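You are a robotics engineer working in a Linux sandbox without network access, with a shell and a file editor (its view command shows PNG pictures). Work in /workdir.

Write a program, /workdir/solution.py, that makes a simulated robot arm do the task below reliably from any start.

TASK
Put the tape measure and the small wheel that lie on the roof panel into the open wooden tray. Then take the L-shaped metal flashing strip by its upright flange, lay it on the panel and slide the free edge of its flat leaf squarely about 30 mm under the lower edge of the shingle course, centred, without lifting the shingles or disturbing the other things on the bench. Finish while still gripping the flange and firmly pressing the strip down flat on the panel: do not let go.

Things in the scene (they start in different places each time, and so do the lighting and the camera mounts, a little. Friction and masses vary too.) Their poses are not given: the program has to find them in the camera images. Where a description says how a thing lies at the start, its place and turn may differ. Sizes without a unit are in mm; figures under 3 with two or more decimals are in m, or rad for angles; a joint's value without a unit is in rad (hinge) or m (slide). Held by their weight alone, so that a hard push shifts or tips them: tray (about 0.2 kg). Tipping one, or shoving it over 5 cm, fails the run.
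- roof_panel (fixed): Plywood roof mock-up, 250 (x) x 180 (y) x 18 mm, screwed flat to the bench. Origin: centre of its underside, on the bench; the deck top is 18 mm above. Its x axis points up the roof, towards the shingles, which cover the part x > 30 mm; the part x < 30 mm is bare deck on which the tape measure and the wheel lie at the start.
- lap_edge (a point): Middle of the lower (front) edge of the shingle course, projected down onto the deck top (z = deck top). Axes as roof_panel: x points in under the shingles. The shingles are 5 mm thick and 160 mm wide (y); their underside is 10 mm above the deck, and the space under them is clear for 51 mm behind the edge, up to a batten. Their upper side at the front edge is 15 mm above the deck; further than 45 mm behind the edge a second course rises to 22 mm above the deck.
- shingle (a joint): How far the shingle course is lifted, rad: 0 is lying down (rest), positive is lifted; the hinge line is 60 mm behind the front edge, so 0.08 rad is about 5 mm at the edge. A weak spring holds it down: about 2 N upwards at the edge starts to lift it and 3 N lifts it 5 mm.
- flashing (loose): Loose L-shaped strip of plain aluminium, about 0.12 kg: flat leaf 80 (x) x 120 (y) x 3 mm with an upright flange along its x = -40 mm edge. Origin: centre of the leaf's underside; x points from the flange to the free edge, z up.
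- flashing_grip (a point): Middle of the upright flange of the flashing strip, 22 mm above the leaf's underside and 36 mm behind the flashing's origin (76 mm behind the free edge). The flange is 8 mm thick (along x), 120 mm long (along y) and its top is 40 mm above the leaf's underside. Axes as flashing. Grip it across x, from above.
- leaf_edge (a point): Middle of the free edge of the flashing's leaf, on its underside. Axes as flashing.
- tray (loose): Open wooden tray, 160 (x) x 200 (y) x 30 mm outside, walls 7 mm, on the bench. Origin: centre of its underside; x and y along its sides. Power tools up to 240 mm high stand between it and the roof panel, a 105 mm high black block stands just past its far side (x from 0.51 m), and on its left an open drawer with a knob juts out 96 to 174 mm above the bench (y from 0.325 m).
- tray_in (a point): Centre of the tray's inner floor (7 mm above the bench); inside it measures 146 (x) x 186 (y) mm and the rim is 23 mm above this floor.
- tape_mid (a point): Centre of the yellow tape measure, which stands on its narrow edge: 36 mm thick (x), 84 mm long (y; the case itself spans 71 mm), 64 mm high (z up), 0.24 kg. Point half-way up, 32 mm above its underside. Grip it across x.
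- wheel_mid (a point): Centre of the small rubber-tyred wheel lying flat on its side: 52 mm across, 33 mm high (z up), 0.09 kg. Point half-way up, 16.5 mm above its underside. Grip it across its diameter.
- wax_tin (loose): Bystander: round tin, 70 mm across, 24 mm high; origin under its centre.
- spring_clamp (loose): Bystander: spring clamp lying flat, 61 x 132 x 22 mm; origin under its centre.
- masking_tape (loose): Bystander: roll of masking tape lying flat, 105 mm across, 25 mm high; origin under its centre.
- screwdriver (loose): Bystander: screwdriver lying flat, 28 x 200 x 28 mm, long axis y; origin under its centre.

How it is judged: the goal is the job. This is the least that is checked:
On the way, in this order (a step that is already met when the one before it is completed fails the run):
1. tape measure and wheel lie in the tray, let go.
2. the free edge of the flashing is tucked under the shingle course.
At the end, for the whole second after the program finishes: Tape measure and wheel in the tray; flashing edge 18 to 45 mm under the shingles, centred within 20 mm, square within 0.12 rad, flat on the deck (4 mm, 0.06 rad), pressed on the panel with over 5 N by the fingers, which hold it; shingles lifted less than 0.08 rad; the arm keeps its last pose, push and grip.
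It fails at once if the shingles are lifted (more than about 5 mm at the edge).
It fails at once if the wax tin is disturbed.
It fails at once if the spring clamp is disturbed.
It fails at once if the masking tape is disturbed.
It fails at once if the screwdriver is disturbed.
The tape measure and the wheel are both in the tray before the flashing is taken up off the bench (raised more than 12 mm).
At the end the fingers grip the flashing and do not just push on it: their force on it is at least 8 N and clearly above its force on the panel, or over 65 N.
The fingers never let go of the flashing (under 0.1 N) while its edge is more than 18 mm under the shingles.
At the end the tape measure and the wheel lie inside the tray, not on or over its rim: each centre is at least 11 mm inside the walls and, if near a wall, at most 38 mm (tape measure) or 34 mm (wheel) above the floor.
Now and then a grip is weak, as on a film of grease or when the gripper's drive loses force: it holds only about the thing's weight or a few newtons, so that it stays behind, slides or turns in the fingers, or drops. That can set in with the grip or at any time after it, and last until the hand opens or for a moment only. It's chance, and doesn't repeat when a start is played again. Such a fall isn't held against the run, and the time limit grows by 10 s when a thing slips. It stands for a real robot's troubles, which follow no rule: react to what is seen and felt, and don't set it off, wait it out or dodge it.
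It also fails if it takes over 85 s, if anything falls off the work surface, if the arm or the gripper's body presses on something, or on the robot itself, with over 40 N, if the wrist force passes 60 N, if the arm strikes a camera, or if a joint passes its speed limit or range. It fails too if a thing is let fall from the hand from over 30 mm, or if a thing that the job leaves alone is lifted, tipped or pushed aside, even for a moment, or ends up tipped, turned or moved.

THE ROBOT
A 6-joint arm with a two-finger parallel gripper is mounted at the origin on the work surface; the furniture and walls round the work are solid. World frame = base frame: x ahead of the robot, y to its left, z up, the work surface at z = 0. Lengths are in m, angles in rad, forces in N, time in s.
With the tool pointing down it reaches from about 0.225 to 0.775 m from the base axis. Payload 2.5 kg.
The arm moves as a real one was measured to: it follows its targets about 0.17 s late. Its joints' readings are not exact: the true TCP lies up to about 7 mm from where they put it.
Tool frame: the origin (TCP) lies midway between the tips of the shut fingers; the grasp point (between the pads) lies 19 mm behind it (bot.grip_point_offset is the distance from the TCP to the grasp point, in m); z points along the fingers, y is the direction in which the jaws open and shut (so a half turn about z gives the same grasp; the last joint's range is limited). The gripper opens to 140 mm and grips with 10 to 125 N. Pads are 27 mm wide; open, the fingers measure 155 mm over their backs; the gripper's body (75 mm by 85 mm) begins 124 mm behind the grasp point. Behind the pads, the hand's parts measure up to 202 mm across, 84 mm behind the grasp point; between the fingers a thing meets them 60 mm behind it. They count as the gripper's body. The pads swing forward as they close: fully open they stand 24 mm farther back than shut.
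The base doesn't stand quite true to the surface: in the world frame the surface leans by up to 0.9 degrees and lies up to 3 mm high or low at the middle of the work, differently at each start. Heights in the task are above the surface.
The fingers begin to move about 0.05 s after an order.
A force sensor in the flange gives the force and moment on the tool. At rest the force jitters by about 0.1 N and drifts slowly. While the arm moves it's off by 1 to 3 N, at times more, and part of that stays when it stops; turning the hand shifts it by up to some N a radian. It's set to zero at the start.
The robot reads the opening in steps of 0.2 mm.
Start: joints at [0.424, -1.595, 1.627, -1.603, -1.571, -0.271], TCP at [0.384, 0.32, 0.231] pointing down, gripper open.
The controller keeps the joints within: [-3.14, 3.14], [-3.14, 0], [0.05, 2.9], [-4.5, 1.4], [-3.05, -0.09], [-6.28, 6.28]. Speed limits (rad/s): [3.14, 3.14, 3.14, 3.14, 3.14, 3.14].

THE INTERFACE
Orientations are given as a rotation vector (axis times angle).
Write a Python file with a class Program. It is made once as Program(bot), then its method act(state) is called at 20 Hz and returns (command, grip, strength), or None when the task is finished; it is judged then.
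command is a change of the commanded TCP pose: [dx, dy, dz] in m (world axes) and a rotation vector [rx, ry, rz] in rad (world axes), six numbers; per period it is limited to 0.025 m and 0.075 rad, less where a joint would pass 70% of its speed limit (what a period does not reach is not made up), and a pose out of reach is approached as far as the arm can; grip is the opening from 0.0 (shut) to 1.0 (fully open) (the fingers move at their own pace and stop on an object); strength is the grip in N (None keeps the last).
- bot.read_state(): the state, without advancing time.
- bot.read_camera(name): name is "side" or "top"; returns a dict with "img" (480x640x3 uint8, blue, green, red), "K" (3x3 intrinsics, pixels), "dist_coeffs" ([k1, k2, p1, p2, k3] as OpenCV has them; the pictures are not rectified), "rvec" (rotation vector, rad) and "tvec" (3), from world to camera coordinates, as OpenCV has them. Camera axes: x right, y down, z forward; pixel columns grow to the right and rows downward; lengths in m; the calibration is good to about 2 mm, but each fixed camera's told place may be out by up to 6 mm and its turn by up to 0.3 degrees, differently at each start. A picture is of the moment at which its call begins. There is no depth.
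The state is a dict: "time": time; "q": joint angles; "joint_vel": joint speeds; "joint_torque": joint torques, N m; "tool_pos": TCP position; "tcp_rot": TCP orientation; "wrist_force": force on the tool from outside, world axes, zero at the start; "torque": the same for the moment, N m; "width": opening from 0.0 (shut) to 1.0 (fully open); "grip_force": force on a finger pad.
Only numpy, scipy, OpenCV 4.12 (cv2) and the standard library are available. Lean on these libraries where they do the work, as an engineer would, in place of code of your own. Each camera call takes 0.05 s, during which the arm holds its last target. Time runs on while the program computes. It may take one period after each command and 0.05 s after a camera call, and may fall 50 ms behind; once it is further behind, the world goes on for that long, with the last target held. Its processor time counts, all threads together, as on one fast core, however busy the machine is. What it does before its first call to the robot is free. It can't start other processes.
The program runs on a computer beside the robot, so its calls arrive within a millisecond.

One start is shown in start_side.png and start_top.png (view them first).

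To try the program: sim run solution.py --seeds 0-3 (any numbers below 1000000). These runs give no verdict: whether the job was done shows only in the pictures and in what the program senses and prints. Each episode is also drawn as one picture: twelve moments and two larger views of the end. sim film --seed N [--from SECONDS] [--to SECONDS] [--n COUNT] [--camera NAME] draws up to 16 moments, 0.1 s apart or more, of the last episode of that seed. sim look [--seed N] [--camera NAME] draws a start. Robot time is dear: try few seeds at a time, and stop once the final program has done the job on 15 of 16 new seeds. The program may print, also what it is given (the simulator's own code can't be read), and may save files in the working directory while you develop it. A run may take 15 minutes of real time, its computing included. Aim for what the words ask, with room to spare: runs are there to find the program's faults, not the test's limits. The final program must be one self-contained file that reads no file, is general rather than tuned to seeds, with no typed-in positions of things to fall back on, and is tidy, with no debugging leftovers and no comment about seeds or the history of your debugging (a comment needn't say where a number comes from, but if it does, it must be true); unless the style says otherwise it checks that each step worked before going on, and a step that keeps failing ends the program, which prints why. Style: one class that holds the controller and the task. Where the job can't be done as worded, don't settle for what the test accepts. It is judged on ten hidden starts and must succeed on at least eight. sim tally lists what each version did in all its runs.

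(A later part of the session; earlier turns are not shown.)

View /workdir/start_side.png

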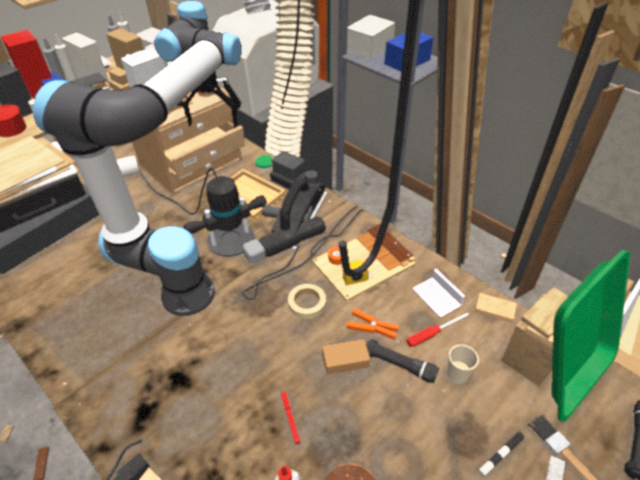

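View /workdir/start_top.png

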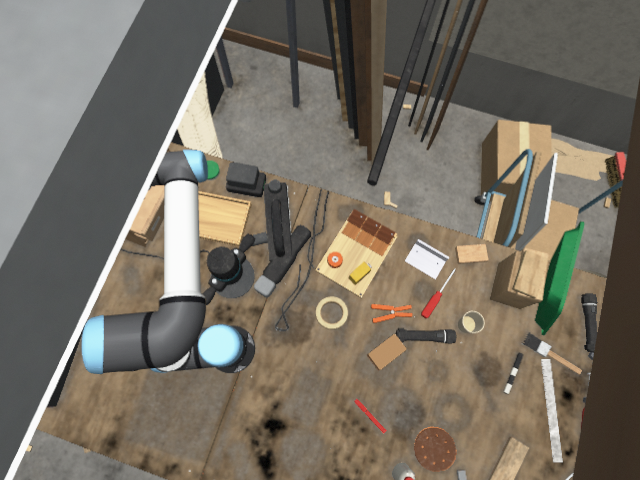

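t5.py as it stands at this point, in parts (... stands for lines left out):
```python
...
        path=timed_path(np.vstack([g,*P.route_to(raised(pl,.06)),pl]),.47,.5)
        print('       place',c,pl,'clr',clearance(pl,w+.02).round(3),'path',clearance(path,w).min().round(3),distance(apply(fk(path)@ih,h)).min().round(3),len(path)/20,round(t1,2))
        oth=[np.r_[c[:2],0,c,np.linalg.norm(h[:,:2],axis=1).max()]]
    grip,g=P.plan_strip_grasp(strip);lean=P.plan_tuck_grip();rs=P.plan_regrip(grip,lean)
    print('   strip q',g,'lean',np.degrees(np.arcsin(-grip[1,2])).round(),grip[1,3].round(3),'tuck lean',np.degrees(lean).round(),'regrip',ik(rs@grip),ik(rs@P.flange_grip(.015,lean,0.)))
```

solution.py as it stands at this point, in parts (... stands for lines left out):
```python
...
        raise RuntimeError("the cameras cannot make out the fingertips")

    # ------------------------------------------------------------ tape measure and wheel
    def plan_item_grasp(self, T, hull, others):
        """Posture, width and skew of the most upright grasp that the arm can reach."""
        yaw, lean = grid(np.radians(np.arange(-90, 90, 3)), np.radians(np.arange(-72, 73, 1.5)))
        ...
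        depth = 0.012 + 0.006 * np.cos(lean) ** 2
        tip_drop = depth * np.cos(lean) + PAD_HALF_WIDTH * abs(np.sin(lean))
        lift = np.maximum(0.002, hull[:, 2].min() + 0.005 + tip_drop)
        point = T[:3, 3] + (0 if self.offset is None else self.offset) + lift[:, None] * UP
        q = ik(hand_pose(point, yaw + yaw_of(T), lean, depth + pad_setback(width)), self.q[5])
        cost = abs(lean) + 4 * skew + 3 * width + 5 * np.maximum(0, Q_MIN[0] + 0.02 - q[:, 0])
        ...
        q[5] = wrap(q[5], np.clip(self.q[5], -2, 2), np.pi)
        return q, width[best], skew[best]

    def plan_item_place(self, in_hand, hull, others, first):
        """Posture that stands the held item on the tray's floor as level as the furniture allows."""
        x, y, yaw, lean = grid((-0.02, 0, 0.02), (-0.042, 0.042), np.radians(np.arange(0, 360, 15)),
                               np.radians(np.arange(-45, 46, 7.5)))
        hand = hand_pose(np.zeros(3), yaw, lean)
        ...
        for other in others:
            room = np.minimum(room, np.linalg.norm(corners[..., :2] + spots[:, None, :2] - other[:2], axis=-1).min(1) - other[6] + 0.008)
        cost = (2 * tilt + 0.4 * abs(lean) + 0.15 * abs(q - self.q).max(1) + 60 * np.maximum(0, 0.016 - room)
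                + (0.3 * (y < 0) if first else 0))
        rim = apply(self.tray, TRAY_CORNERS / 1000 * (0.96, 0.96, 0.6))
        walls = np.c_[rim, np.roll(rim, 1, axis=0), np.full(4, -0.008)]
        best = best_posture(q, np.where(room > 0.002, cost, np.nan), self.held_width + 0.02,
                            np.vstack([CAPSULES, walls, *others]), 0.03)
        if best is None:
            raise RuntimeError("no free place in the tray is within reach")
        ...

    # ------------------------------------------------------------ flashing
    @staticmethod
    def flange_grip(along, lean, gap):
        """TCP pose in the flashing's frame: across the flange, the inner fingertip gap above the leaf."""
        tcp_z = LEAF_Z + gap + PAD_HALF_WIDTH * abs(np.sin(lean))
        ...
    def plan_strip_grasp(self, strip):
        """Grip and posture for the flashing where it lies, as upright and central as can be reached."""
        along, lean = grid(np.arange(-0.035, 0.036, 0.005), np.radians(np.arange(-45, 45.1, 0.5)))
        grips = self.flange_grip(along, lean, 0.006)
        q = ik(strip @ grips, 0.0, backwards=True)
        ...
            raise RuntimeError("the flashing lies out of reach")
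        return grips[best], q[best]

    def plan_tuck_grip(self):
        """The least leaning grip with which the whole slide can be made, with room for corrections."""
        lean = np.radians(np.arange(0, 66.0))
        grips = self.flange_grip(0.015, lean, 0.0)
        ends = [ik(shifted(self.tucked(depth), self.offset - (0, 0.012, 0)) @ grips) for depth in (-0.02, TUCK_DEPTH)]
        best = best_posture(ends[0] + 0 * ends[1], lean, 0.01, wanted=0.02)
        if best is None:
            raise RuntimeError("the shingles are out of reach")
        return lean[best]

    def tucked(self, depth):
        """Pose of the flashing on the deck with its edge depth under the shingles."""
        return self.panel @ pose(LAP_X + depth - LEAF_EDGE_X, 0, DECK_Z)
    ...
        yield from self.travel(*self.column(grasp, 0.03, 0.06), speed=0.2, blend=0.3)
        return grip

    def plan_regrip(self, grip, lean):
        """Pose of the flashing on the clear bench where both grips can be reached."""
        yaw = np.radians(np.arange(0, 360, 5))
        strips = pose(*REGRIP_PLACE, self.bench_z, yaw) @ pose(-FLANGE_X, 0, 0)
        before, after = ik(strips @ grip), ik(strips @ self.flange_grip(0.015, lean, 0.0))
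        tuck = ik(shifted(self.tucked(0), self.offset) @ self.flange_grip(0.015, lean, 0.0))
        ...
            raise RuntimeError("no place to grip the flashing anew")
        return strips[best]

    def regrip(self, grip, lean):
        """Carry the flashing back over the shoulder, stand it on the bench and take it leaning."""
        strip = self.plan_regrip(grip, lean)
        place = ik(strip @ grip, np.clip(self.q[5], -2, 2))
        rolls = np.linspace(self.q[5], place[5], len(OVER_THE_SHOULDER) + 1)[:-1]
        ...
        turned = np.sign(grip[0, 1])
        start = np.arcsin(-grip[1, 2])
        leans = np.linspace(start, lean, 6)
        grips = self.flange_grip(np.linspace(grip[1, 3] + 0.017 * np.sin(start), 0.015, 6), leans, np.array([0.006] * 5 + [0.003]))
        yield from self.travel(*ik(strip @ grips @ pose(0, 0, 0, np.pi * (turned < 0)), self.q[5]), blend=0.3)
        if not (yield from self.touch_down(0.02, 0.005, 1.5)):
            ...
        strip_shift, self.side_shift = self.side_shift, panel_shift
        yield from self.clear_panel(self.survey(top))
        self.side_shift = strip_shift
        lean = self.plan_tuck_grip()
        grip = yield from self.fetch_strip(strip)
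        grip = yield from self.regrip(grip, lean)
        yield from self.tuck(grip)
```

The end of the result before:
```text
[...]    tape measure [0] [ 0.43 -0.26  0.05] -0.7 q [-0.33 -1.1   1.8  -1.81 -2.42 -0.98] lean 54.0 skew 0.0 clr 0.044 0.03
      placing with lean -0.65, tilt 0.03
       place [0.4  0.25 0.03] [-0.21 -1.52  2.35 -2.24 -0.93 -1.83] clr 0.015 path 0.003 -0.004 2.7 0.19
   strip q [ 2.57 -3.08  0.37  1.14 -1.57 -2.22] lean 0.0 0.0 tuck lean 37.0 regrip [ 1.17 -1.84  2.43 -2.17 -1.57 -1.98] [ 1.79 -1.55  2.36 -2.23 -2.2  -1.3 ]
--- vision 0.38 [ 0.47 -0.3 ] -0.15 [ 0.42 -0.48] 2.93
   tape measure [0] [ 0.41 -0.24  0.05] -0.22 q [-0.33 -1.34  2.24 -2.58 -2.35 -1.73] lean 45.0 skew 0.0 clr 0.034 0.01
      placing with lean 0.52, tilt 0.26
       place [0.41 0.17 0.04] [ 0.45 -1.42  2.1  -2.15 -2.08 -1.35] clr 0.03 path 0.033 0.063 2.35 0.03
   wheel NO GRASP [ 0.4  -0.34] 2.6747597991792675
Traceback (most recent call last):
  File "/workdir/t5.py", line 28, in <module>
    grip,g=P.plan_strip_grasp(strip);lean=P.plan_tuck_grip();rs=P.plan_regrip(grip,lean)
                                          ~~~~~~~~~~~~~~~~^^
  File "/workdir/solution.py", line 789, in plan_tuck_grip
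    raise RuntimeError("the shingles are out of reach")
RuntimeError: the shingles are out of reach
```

```bash
cd /workdir; python3 - <<'E'
s=open('solution.py').read()
a=s.index('    def plan_item_grasp');b=s.index('    def plan_item_place')
s=s[:a]+'''    def obstacles(self, *things):
        """The furniture, the shingles' near edges and further capsules, as the arm reads them."""
        corners = apply(self.panel, [(LAP_X, -0.08, 0.015), (LAP_X, 0.08, 0.015), (0.125, 0.08, 0.025)])
        seen = np.vstack([np.c_[corners[:-1], corners[1:], np.zeros(2)], *things])
        return np.vstack([CAPSULES + np.r_[self.offset * UP, self.offset * UP, 0],
                          seen + np.r_[self.offset, self.offset, 0]])

    def plan_item_grasp(self, T, hull, others):
        """Posture, width and skew of the most upright, square and deep grasp that can be reached."""
        round_item = hull is WHEEL_HULL
        yaw, lean, short = grid(np.radians(np.arange(-90, 90, 4)), np.radians(np.arange(0, 77, 1.0)),
                                (0, 0.005, 0.01) if round_item else (0, 0.005, 0.01, 0.015))
        yaw = yaw + wrap(yaw_of(T), 0, np.pi / 2) * (not round_item)
        turn = yaw - yaw_of(T)
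        width = np.ptp(vec(np.cos(turn), np.sin(turn), 0) @ hull.T, axis=1)
        skew = abs(wrap(turn, 0, np.pi / 2)) * (not round_item)
        depth = 0.012 + 0.006 * np.cos(lean) ** 2 - short
        tip_drop = depth * np.cos(lean) + PAD_HALF_WIDTH * np.sin(lean)
        lift = np.maximum(0.003, hull[:, 2].min() + 0.005 + tip_drop) + 0.4 * short
        point = T[:3, 3] + self.offset + lift[:, None] * UP
        q = ik(hand_pose(point, yaw, lean, depth + pad_setback(width)), self.q[5])
        cost = lean + 3 * skew + 3 * width + 35 * short + 5 * np.maximum(0, Q_MIN[0] + 0.02 - q[:, 0])
        best = best_posture(q, np.where(skew < 0.4, cost, np.nan), 0.085, self.obstacles(*others))
        if best is None:
            return None
        q = q[best]
        q[5] = wrap(q[5], np.clip(self.q[5], -2, 2), np.pi)
        self.say(f"short {short[best]}")
        return q, width[best], skew[best]

'''+s[b:]
s=s.replace("np.vstack([CAPSULES, walls, *others]), 0.03)","self.obstacles(walls, *others), 0.03)")
s=s.replace("grid((-0.02, 0, 0.02), (-0.042, 0.042),","grid((-0.015, 0, 0.015), (-0.048, -0.036, 0.036, 0.048),")
s=s.replace("(0.3 * (y < 0) if first else 0)","(1.5 * (y < 0) if first else 0)")
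a=s.index('    def plan_tuck_grip');b=s.index('    def tucked')
s=s[:a]+'''    def plan_tuck_grip(self):
        """Place along the flange and lean with which the slide can be made, with room for corrections."""
        along, lean = grid(np.arange(0.01, 0.041, 0.005), np.radians(np.arange(0, 66.0)))
        grips = self.flange_grip(along, lean, 0.0)
        ends = [ik(shifted(self.tucked(depth) @ pose(0, -0.01, 0), self.offset) @ grips) for depth in (-0.02, TUCK_DEPTH)]
        best = best_posture(ends[0] + 0 * ends[1], lean + 6 * along, 0.01, self.obstacles()[:len(CAPSULES)], 0.03)
        if best is None:
            raise RuntimeError("the shingles are out of reach")
        return along[best], lean[best]

'''+s[b:]
s=s.replace("self.flange_grip(0.015, lean, 0.0)","self.flange_grip(along, lean, 0.0)").replace("0.017 * np.sin(start), 0.015, 6)","0.017 * np.sin(start), along, 6)")
s=s.replace("def plan_regrip(self, grip, lean)","def plan_regrip(self, grip, along, lean)").replace("def regrip(self, grip, lean)","def regrip(self, grip, along, lean)").replace("self.plan_regrip(grip, lean)","self.plan_regrip(grip, along, lean)").replace("lean = self.plan_tuck_grip()","along, lean = self.plan_tuck_grip()").replace("self.regrip(grip, lean)","self.regrip(grip, along, lean)")
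s=s.replace("T[:3, 3] + (0 if self.offset is None else self.offset)","T[:3, 3] + self.offset")
open('solution.py','w').write(s)
t=open('t5.py').read()
t=t.replace("lean=P.plan_tuck_grip();rs=P.plan_regrip(grip,lean)","along,lean=P.plan_tuck_grip();rs=P.plan_regrip(grip,along,lean)").replace("flange_grip(.015,","flange_grip(along,").replace("'regrip',","along,'regrip',")
open('t5.py','w').write(t)
E
python3 t5.py | cut -c1-150
cat > t6.py <<'E'
import pickle,glob,numpy as np,cv2
from solution import *
D=[pickle.load(open(f,'rb')) for f in sorted(glob.glob('data/p_*'))]
# average of all starts, each warped onto the vertical plane of the saw's handle
a,b=np.array([.341,-.054,0]),np.array([.546,.038,0]);e=(b-a)/np.linalg.norm(b-a)
Z,Sx=np.meshgrid(np.arange(.22,0,-.0004),np.arange(-.06,.3,.0004),indexing='ij');Pts=a+Sx[...,None]*e+Z[...,None]*UP
X,Y=np.meshgrid(np.arange(.62,.26,-.0004),np.arange(.09,-.13,-.0004));P2=vec(X,Y,.15)
out=[]
for n,PP in(('side',Pts),('top',P2)):
  acc=0
  for st,dd in D:
    c=dict(dd[n]);c['R']=cv2.Rodrigues(c['rvec'])[0];acc=acc+sample(c['img'].astype(np.float32),project(c,PP))/len(D)
  im=np.clip(acc*2,0,255).astype(np.uint8)
  for k in CAPSULES[:5]:
    p=k[3:6];uv=(((p-a)@e+.06)/.0004,(.22-p[2])/.0004) if n=='side' else((.62-p[0])/.0004,(.09-p[1])/.0004)
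    cv2.circle(im,(int(uv[0]),int(uv[1])),int(k[6]/.0004),(0,255,0),1)
  out.append(im[:550,:900])
cv2.imwrite('o0.png',np.hstack(out))
E
python3 t6.py
```

View /workdir/o0.png

```text
1.1102230246251565e-16 [-1.66533454e-16 -2.22044605e-16  2.22044605e-16  0.00000000e+00
  0.00000000e+00 -2.22044605e-16]
[-4.44089210e-16  8.88178420e-16 -2.38697950e-15  1.77635684e-15
  0.00000000e+00 -2.22044605e-16] True
--- vision 0.42 [ 0.45 -0.25] -0.12 [ 0.44 -0.43] 3.02
      short 0.0
   wheel [0] [ 0.39 -0.2   0.03] 0.18 q [-0.32 -1.41  2.19 -2.31 -2.23 -1.49] lean 38.0 skew 0.0 clr 0.026 0.18
      placing with lean 0.52, tilt 0.14
       place [0.39 0.25 0.03] [-0.   -1.36  1.97 -1.79 -1.21  0.71] clr 0.034 path 0.026 0.027 3.0 0.42
      short 0.01
   tape measure [0] [ 0.38 -0.29  0.05] -0.31 q [-0.35 -1.24  2.23 -2.56 -2.57 -1.58] lean 57.0 skew 2.0 clr 0.027 0.04
      placing with lean -0.39, tilt 0.19
       place [0.4  0.17 0.03] [-0.25 -1.72  2.38 -2.24 -1.18 -1.56] clr 0.031 path 0.024 -0.006 2.5 0.07
   strip q [ 2.5  -3.1   0.36  1.05 -1.78 -2.1 ] lean 14.0 -0.004 tuck lean 45.0 0.019999999999999997 regrip [ 1.36 -1.87  2.52 -2.37 -1.77 -2.23] [ 1
--- vision 0.41 [ 0.48 -0.28] -0.5 [ 0.48 -0.47] -2.35
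      short 0.0
   wheel [0] [ 0.45 -0.21  0.03] 0.26 q [-0.33 -1.32  2.06 -2.32 -2.18 -1.59] lean 35.0 skew 0.0 clr 0.038 0.04
      placing with lean 0.52, tilt 0.09
       place [0.39 0.25 0.03] [-0.01 -1.36  1.97 -1.79 -1.21  0.71] clr 0.034 path 0.035 0.033 3.05 0.27
      short 0.0
   tape measure [0] [ 0.4  -0.29  0.05] -0.54 q [-0.33 -1.15  2.03 -2.18 -2.58 -1.24] lean 59.0 skew 2.0 clr 0.032 0.06
      placing with lean -0.39, tilt 0.15
       place [0.41 0.17 0.03] [-0.23 -1.68  2.39 -2.29 -1.18 -1.54] clr 0.027 path 0.022 0.005 2.55 0.1
   strip q [ 2.61 -3.09  0.38  1.08 -1.59 -2.9 ] lean 4.0 -0.001 tuck lean 46.0 0.01 regrip [ 1.23 -1.83  2.44 -2.2  -1.64 -1.91] [ 1.87 -1.44  2.33 -
--- vision 0.39 [ 0.49 -0.25] -0.19 [ 0.45 -0.43] 3.14
      short 0.0
   tape measure [0] [ 0.43 -0.19  0.05] -0.11 q [-0.33 -1.44  2.22 -2.47 -2.15 -1.79] lean 34.0 skew 2.0 clr 0.03 0.03
      placing with lean 0.39, tilt 0.20
       place [0.41 0.26 0.04] [ 0.01 -1.62  2.33 -2.39 -1.19 -4.42] clr 0.028 path 0.03 0.034 3.7 0.08
      short 0.0
   wheel [0] [ 0.41 -0.28  0.03] -1.36 q [-0.33 -1.17  2.1  -2.43 -2.53 -1.47] lean 55.0 skew 0.0 clr 0.025 0.05
      placing with lean 0.39, tilt 0.57
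       place [0.4  0.16 0.03] [ 0.35 -1.48  2.14 -2.2  -1.96 -1.47] clr 0.032 path 0.026 0.067 2.45 0.24
   strip q [ 2.53 -3.1   0.37  1.03 -1.75 -2.19] lean 12.0 -0.004 tuck lean 42.0 0.01 regrip [ 1.36 -1.84  2.48 -2.31 -1.76 -2.05] [ 1.85 -1.56  2.51 
--- vision 0.47 [ 0.46 -0.26] -0.39 [ 0.44 -0.46] -3.01
      short 0.0
   tape measure [0] [ 0.41 -0.18  0.05] -0.73 q [-0.34 -1.35  1.99 -1.99 -2.12 -1.16] lean 34.0 skew 2.0 clr 0.024 0.03
      placing with lean 0.52, tilt 0.07
       place [0.39 0.25 0.04] [-0.   -1.37  1.96 -1.77 -1.21  0.71] clr 0.037 path 0.025 0.024 2.7 0.07
      short 0.0
   wheel [0] [ 0.38 -0.27  0.03] -0.38 q [-0.33 -1.21  2.14 -2.32 -2.52 -1.36] lean 55.0 skew 0.0 clr 0.027 0.06
      placing with lean 0.39, tilt 0.57
       place [0.41 0.16 0.03] [ 0.35 -1.48  2.14 -2.2  -1.96 -1.47] clr 0.032 path 0.027 0.065 2.4 0.24
   strip q [ 2.52 -3.1   0.37  1.04 -1.69 -2.33] lean 10.0 -0.003 tuck lean 42.0 0.01 regrip [ 1.32 -1.82  2.45 -2.25 -1.73 -1.91] [ 1.84 -1.52  2.4  
--- vision 0.59 [ 0.44 -0.28] -0.26 [ 0.52 -0.48] -2.97
      short 0.0
   wheel [0] [ 0.39 -0.22  0.03] 0.34 q [-0.33 -1.38  2.23 -2.44 -2.3  -1.59] lean 42.0 skew 0.0 clr 0.025 0.04
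      placing with lean 0.52, tilt 0.21
       place [0.39 0.25 0.03] [-0.   -1.36  1.96 -1.78 -1.21  0.71] clr 0.035 path 0.025 0.019 3.05 0.28
      short 0.015
   tape measure [0] [ 0.37 -0.31  0.05] -0.52 q [-0.35 -1.13  2.02 -2.04 -2.66 -1.11] lean 65.0 skew 2.0 clr 0.027 0.08
      placing with lean -0.39, tilt 0.06
       place [0.4  0.17 0.03] [-0.26 -1.72  2.38 -2.23 -1.18 -1.57] clr 0.028 path 0.013 -0.006 2.55 0.04
   strip q [ 2.68 -3.06  0.35  1.23 -1.45 -2.21] lean -8.0 0.003 tuck lean 44.0 0.039999999999999994 regrip [ 1.06 -1.79  2.37 -2.04 -1.47 -2.43] [ 1.
--- vision 0.43 [ 0.46 -0.26] -0.36 [ 0.5 -0.5] -2.45
      short 0.0
   tape measure [0] [ 0.41 -0.2   0.05] -0.36 q [-0.33 -1.43  2.18 -2.33 -2.18 -1.58] lean 35.0 skew 2.0 clr 0.035 0.03
      placing with lean 0.52, tilt 0.09
       place [0.39 0.25 0.04] [-0.   -1.37  1.96 -1.77 -1.21  0.71] clr 0.037 path 0.035 0.026 3.0 0.09
      short 0.0
   wheel [0] [ 0.39 -0.29  0.03] 0.2 q [-0.35 -1.14  2.05 -2.2  -2.56 -1.25] lean 58.0 skew 0.0 clr 0.028 0.05
      placing with lean 0.39, tilt 0.62
       place [0.41 0.16 0.03] [ 0.35 -1.48  2.14 -2.19 -1.96 -1.47] clr 0.032 path 0.029 0.065 2.45 0.23
   strip q [ 2.61 -3.07  0.36  1.18 -1.56 -2.8 ] lean -2.0 0.001 tuck lean 44.0 0.01 regrip [ 1.13 -1.83  2.42 -2.13 -1.54 -2.19] [ 1.87 -1.52  2.45 -
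--- vision 0.5 [ 0.47 -0.27] -0.35 [ 0.55 -0.47] 3.13
      short 0.0
   tape measure [0] [ 0.43 -0.21  0.05] -0.55 q [-0.33 -1.31  2.   -2.13 -2.2  -1.35] lean 37.0 skew 2.0 clr 0.038 0.04
      placing with lean 0.65, tilt 0.01
       place [0.39 0.25 0.04] [-0.05 -1.3   1.91 -1.66 -1.15  0.62] clr 0.022 path 0.023 0.02 2.85 0.11
      short 0.0
   wheel [0] [ 0.4  -0.3   0.03] 0.69 q [-0.34 -1.04  1.91 -1.95 -2.64 -1.01] lean 65.0 skew 0.0 clr 0.026 0.06
      placing with lean 0.39, tilt 0.74
       place [0.41 0.16 0.03] [ 0.35 -1.48  2.14 -2.19 -1.96 -1.47] clr 0.032 path 0.026 0.062 2.45 0.24
   strip q [ 2.76 -3.06  0.33  1.27 -1.3  -1.95] lean -16.0 0.005 tuck lean 46.0 0.01 regrip [ 0.95 -1.77  2.35 -1.95 -1.37 -2.39] [ 1.9  -1.49  2.45 
--- vision 0.42 [ 0.43 -0.25] -0.19 [ 0.49 -0.47] -2.77
      short 0.0
   tape measure [0] [ 0.38 -0.19  0.05] -0.39 q [-0.33 -1.44  2.18 -2.24 -2.21 -1.45] lean 37.0 skew 2.0 clr 0.028 0.03
      placing with lean 0.65, tilt 0.01
       place [0.39 0.25 0.04] [-0.05 -1.3   1.91 -1.66 -1.15  0.62] clr 0.022 path 0.023 0.017 2.95 0.08
      short 0.0
   wheel [0] [ 0.36 -0.29  0.03] -1.38 q [-0.35 -1.1   1.98 -1.9  -2.58 -0.95] lean 63.0 skew 0.0 clr 0.028 0.07
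      placing with lean 0.39, tilt 0.71
       place [0.41 0.16 0.03] [ 0.35 -1.48  2.14 -2.19 -1.96 -1.47] clr 0.032 path 0.028 0.06 2.45 0.29
   strip q [ 2.62 -3.07  0.34  1.17 -1.56 -2.46] lean -1.0 0.0 tuck lean 44.0 0.019999999999999997 regrip [ 1.15 -1.83  2.43 -2.15 -1.56 -2.34] [ 1.91
--- vision 0.37 [ 0.46 -0.26] -0.19 [ 0.51 -0.45] -2.95
      short 0.0
   tape measure [0] [ 0.41 -0.2   0.05] -0.18 q [-0.33 -1.44  2.24 -2.46 -2.21 -1.72] lean 37.0 skew 2.0 clr 0.029 0.03
      placing with lean 0.65, tilt 0.01
       place [0.39 0.25 0.04] [-0.05 -1.3   1.91 -1.66 -1.15  0.62] clr 0.022 path 0.023 0.014 3.1 0.09
      short 0.0
   wheel [0] [ 0.39 -0.3   0.03] 0.93 q [-0.35 -1.09  1.97 -2.02 -2.6  -1.08] lean 62.0 skew 0.0 clr 0.028 0.07
      placing with lean 0.39, tilt 0.69
       place [0.4  0.16 0.03] [ 0.35 -1.48  2.14 -2.19 -1.96 -1.47] clr 0.032 path 0.028 0.062 2.45 0.26
   strip q [ 2.67 -3.07  0.34  1.17 -1.54 -2.24] lean -2.0 0.001 tuck lean 43.0 0.024999999999999998 regrip [ 1.14 -1.83  2.42 -2.14 -1.55 -2.35] [ 1.
--- vision 0.44 [ 0.47 -0.25] -0.41 [ 0.51 -0.48] -2.55
      short 0.0
   wheel [0] [ 0.43 -0.18  0.03] 1.55 q [-0.32 -1.42  2.16 -2.36 -2.11 -1.66] lean 31.0 skew 0.0 clr 0.026 0.05
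      placing with lean 0.52, tilt 0.02
       place [0.39 0.25 0.02] [-0.01 -1.36  1.97 -1.79 -1.21  0.71] clr 0.032 path 0.026 0.022 3.1 0.24
      short 0.0
   tape measure [0] [ 0.4  -0.27  0.05] -0.42 q [-0.33 -1.24  2.16 -2.41 -2.49 -1.48] lean 53.0 skew 2.0 clr 0.036 0.05
      placing with lean 0.52, tilt 0.40
       place [0.4  0.17 0.04] [ 0.47 -1.48  2.21 -2.33 -2.09 -1.64] clr 0.038 path 0.036 0.061 2.4 0.15
   strip q [ 2.64 -3.06  0.35  1.2  -1.54 -2.67] lean -4.0 0.001 tuck lean 40.0 0.01 regrip [ 1.1  -1.84  2.43 -2.12 -1.51 -2.04] [ 1.81 -1.52  2.36 -
--- vision 0.4 [ 0.47 -0.27] -0.26 [ 0.45 -0.49] -2.69
      short 0.0
   tape measure [0] [ 0.41 -0.21  0.05] -0.5 q [-0.33 -1.36  2.08 -2.19 -2.23 -1.4 ] lean 38.0 skew 2.0 clr 0.041 0.03
      placing with lean 0.65, tilt 0.01
       place [0.39 0.25 0.04] [-0.05 -1.3   1.91 -1.66 -1.15  0.62] clr 0.022 path 0.023 0.016 2.9 0.08
      short 0.0
   wheel [0] [ 0.4  -0.3   0.03] 0.19 q [-0.33 -1.02  1.9  -1.92 -2.65 -0.99] lean 66.0 skew 0.0 clr 0.025 0.04
      placing with lean 0.39, tilt 0.76
       place [0.41 0.16 0.03] [ 0.35 -1.48  2.14 -2.19 -1.96 -1.47] clr 0.032 path 0.025 0.062 2.45 0.21
   strip q [ 2.55 -3.1   0.4   1.09 -1.6  -2.61] lean 3.0 -0.001 tuck lean 47.0 0.01 regrip [ 1.21 -1.84  2.45 -2.2  -1.61 -2.19] [ 1.91 -1.5   2.5  -
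--- vision 0.44 [ 0.44 -0.28] -0.22 [ 0.49 -0.51] -2.88
      short 0.0
   wheel [0] [ 0.39 -0.23  0.03] 0.12 q [-0.33 -1.33  2.15 -2.27 -2.33 -1.4 ] lean 44.0 skew 0.0 clr 0.035 0.05
      placing with lean 0.52, tilt 0.24
       place [0.39 0.25 0.03] [-0.   -1.36  1.96 -1.78 -1.21  0.71] clr 0.036 path 0.031 0.019 2.95 0.26
      short 0.015
   tape measure [0] [ 0.37 -0.31  0.05] -0.4 q [-0.35 -1.12  2.01 -2.   -2.67 -1.06] lean 66.0 skew 10.0 clr 0.025 0.1
      placing with lean -0.39, tilt 0.18
       place [0.4  0.17 0.03] [-0.26 -1.73  2.38 -2.22 -1.18 -1.57] clr 0.03 path 0.011 -0.008 2.55 0.05
   strip q [ 2.61 -3.05  0.33  1.24 -1.49 -2.38] lean -7.0 0.002 tuck lean 45.0 0.039999999999999994 regrip [ 1.08 -1.8   2.38 -2.06 -1.49 -2.42] [ 1.
--- vision 0.39 [ 0.45 -0.26] -0.18 [ 0.43 -0.47] -3.14
      short 0.0
   tape measure [0] [ 0.4  -0.21  0.05] -0.4 q [-0.33 -1.4   2.18 -2.32 -2.25 -1.53] lean 39.0 skew 2.0 clr 0.035 0.03
      placing with lean 0.65, tilt 0.03
       place [0.39 0.25 0.04] [-0.05 -1.3   1.91 -1.66 -1.15  0.62] clr 0.022 path 0.024 0.012 3.0 0.07
      short 0.0
   wheel [0] [ 0.38 -0.29  0.03] -1.3 q [-0.33 -1.02  1.89 -1.76 -2.64 -0.83] lean 68.0 skew 0.0 clr 0.027 0.06
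      placing with lean 0.39, tilt 0.79
       place [0.41 0.16 0.03] [ 0.35 -1.48  2.14 -2.19 -1.96 -1.47] clr 0.032 path 0.028 0.058 2.45 0.19
   strip q [ 2.5  -3.1   0.38  1.07 -1.68 -2.22] lean 7.0 -0.002 tuck lean 42.0 0.034999999999999996 regrip [ 1.27 -1.86  2.47 -2.27 -1.68 -2.22] [ 1.
--- vision 0.42 [ 0.49 -0.25] -0.4 [ 0.46 -0.48] -3.07
      short 0.0
   wheel [0] [ 0.45 -0.18  0.03] 0.24 q [-0.33 -1.42  2.17 -2.44 -2.06 -1.83] lean 29.0 skew 0.0 clr 0.026 0.05
      placing with lean 0.52, tilt 0.02
       place [0.39 0.25 0.02] [-0.01 -1.36  1.97 -1.79 -1.21  0.71] clr 0.032 path 0.024 0.02 3.2 0.21
      short 0.0
   tape measure [0] [ 0.43 -0.26  0.05] -0.7 q [-0.33 -1.12  1.83 -1.87 -2.42 -1.04] lean 53.0 skew 2.0 clr 0.047 0.05
      placing with lean 0.52, tilt 0.40
       place [0.4  0.17 0.04] [ 0.47 -1.48  2.21 -2.33 -2.09 -1.64] clr 0.038 path 0.038 0.061 2.4 0.15
   strip q [ 2.57 -3.08  0.37  1.14 -1.57 -2.22] lean 0.0 0.0 tuck lean 36.0 0.015 regrip [ 1.17 -1.84  2.43 -2.17 -1.57 -1.98] [ 1.77 -1.56  2.37 -2.
--- vision 0.35 [ 0.47 -0.3 ] -0.15 [ 0.42 -0.48] 2.93
      short 0.0
   tape measure [0] [ 0.41 -0.24  0.05] -0.22 q [-0.32 -1.33  2.22 -2.53 -2.37 -1.67] lean 46.0 skew 2.0 clr 0.035 0.02
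      placing with lean 0.65, tilt 0.15
       place [0.39 0.25 0.04] [-0.05 -1.3   1.9  -1.65 -1.15  0.62] clr 0.024 path 0.011 -0.006 3.1 0.09
      short 0.01
   wheel [0] [ 0.4  -0.34  0.03] -0.47 q [-0.35 -0.97  1.85 -1.85 -2.73 -0.92] lean 71.0 skew 0.0 clr 0.025 0.06
      placing with lean 0.52, tilt 0.72
       place [0.39 0.16 0.03] [ 0.43 -1.4   2.01 -1.95 -2.04 -1.08] clr 0.034 path 0.025 0.056 2.5 0.16
   strip q [ 2.46 -3.1   0.39  1.07 -1.7  -2.05] lean 8.0 -0.003 tuck lean 49.0 0.039999999999999994 regrip [ 1.27 -1.88  2.5  -2.3  -1.67 -2.4 ] [ 2.
--- vision 0.43 [ 0.47 -0.25] -0.48 [ 0.48 -0.5 ] -2.93
      short 0.0
   tape measure [0] [ 0.44 -0.18  0.05] -0.67 q [-0.33 -1.32  1.94 -2.01 -2.1  -1.22] lean 32.0 skew 2.0 clr 0.018 0.03
      placing with lean 0.52, tilt 0.03
       place [0.39 0.25 0.04] [-0.   -1.37  1.96 -1.78 -1.21  0.71] clr 0.036 path 0.02 0.014 2.75 0.06
      short 0.0
   wheel [0] [ 0.4  -0.26  0.03] 0.22 q [-0.33 -1.24  2.14 -2.4  -2.44 -1.49] lean 50.0 skew 0.0 clr 0.038 0.03
      placing with lean 0.39, tilt 0.48
       place [0.4  0.16 0.03] [ 0.35 -1.48  2.14 -2.2  -1.96 -1.47] clr 0.032 path 0.037 0.069 2.4 0.2
   strip q [ 2.59 -3.07  0.36  1.18 -1.53 -2.33] lean -4.0 0.001 tuck lean 38.0 0.015 regrip [ 1.11 -1.85  2.43 -2.13 -1.51 -1.95] [ 1.79 -1.51  2.31
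```

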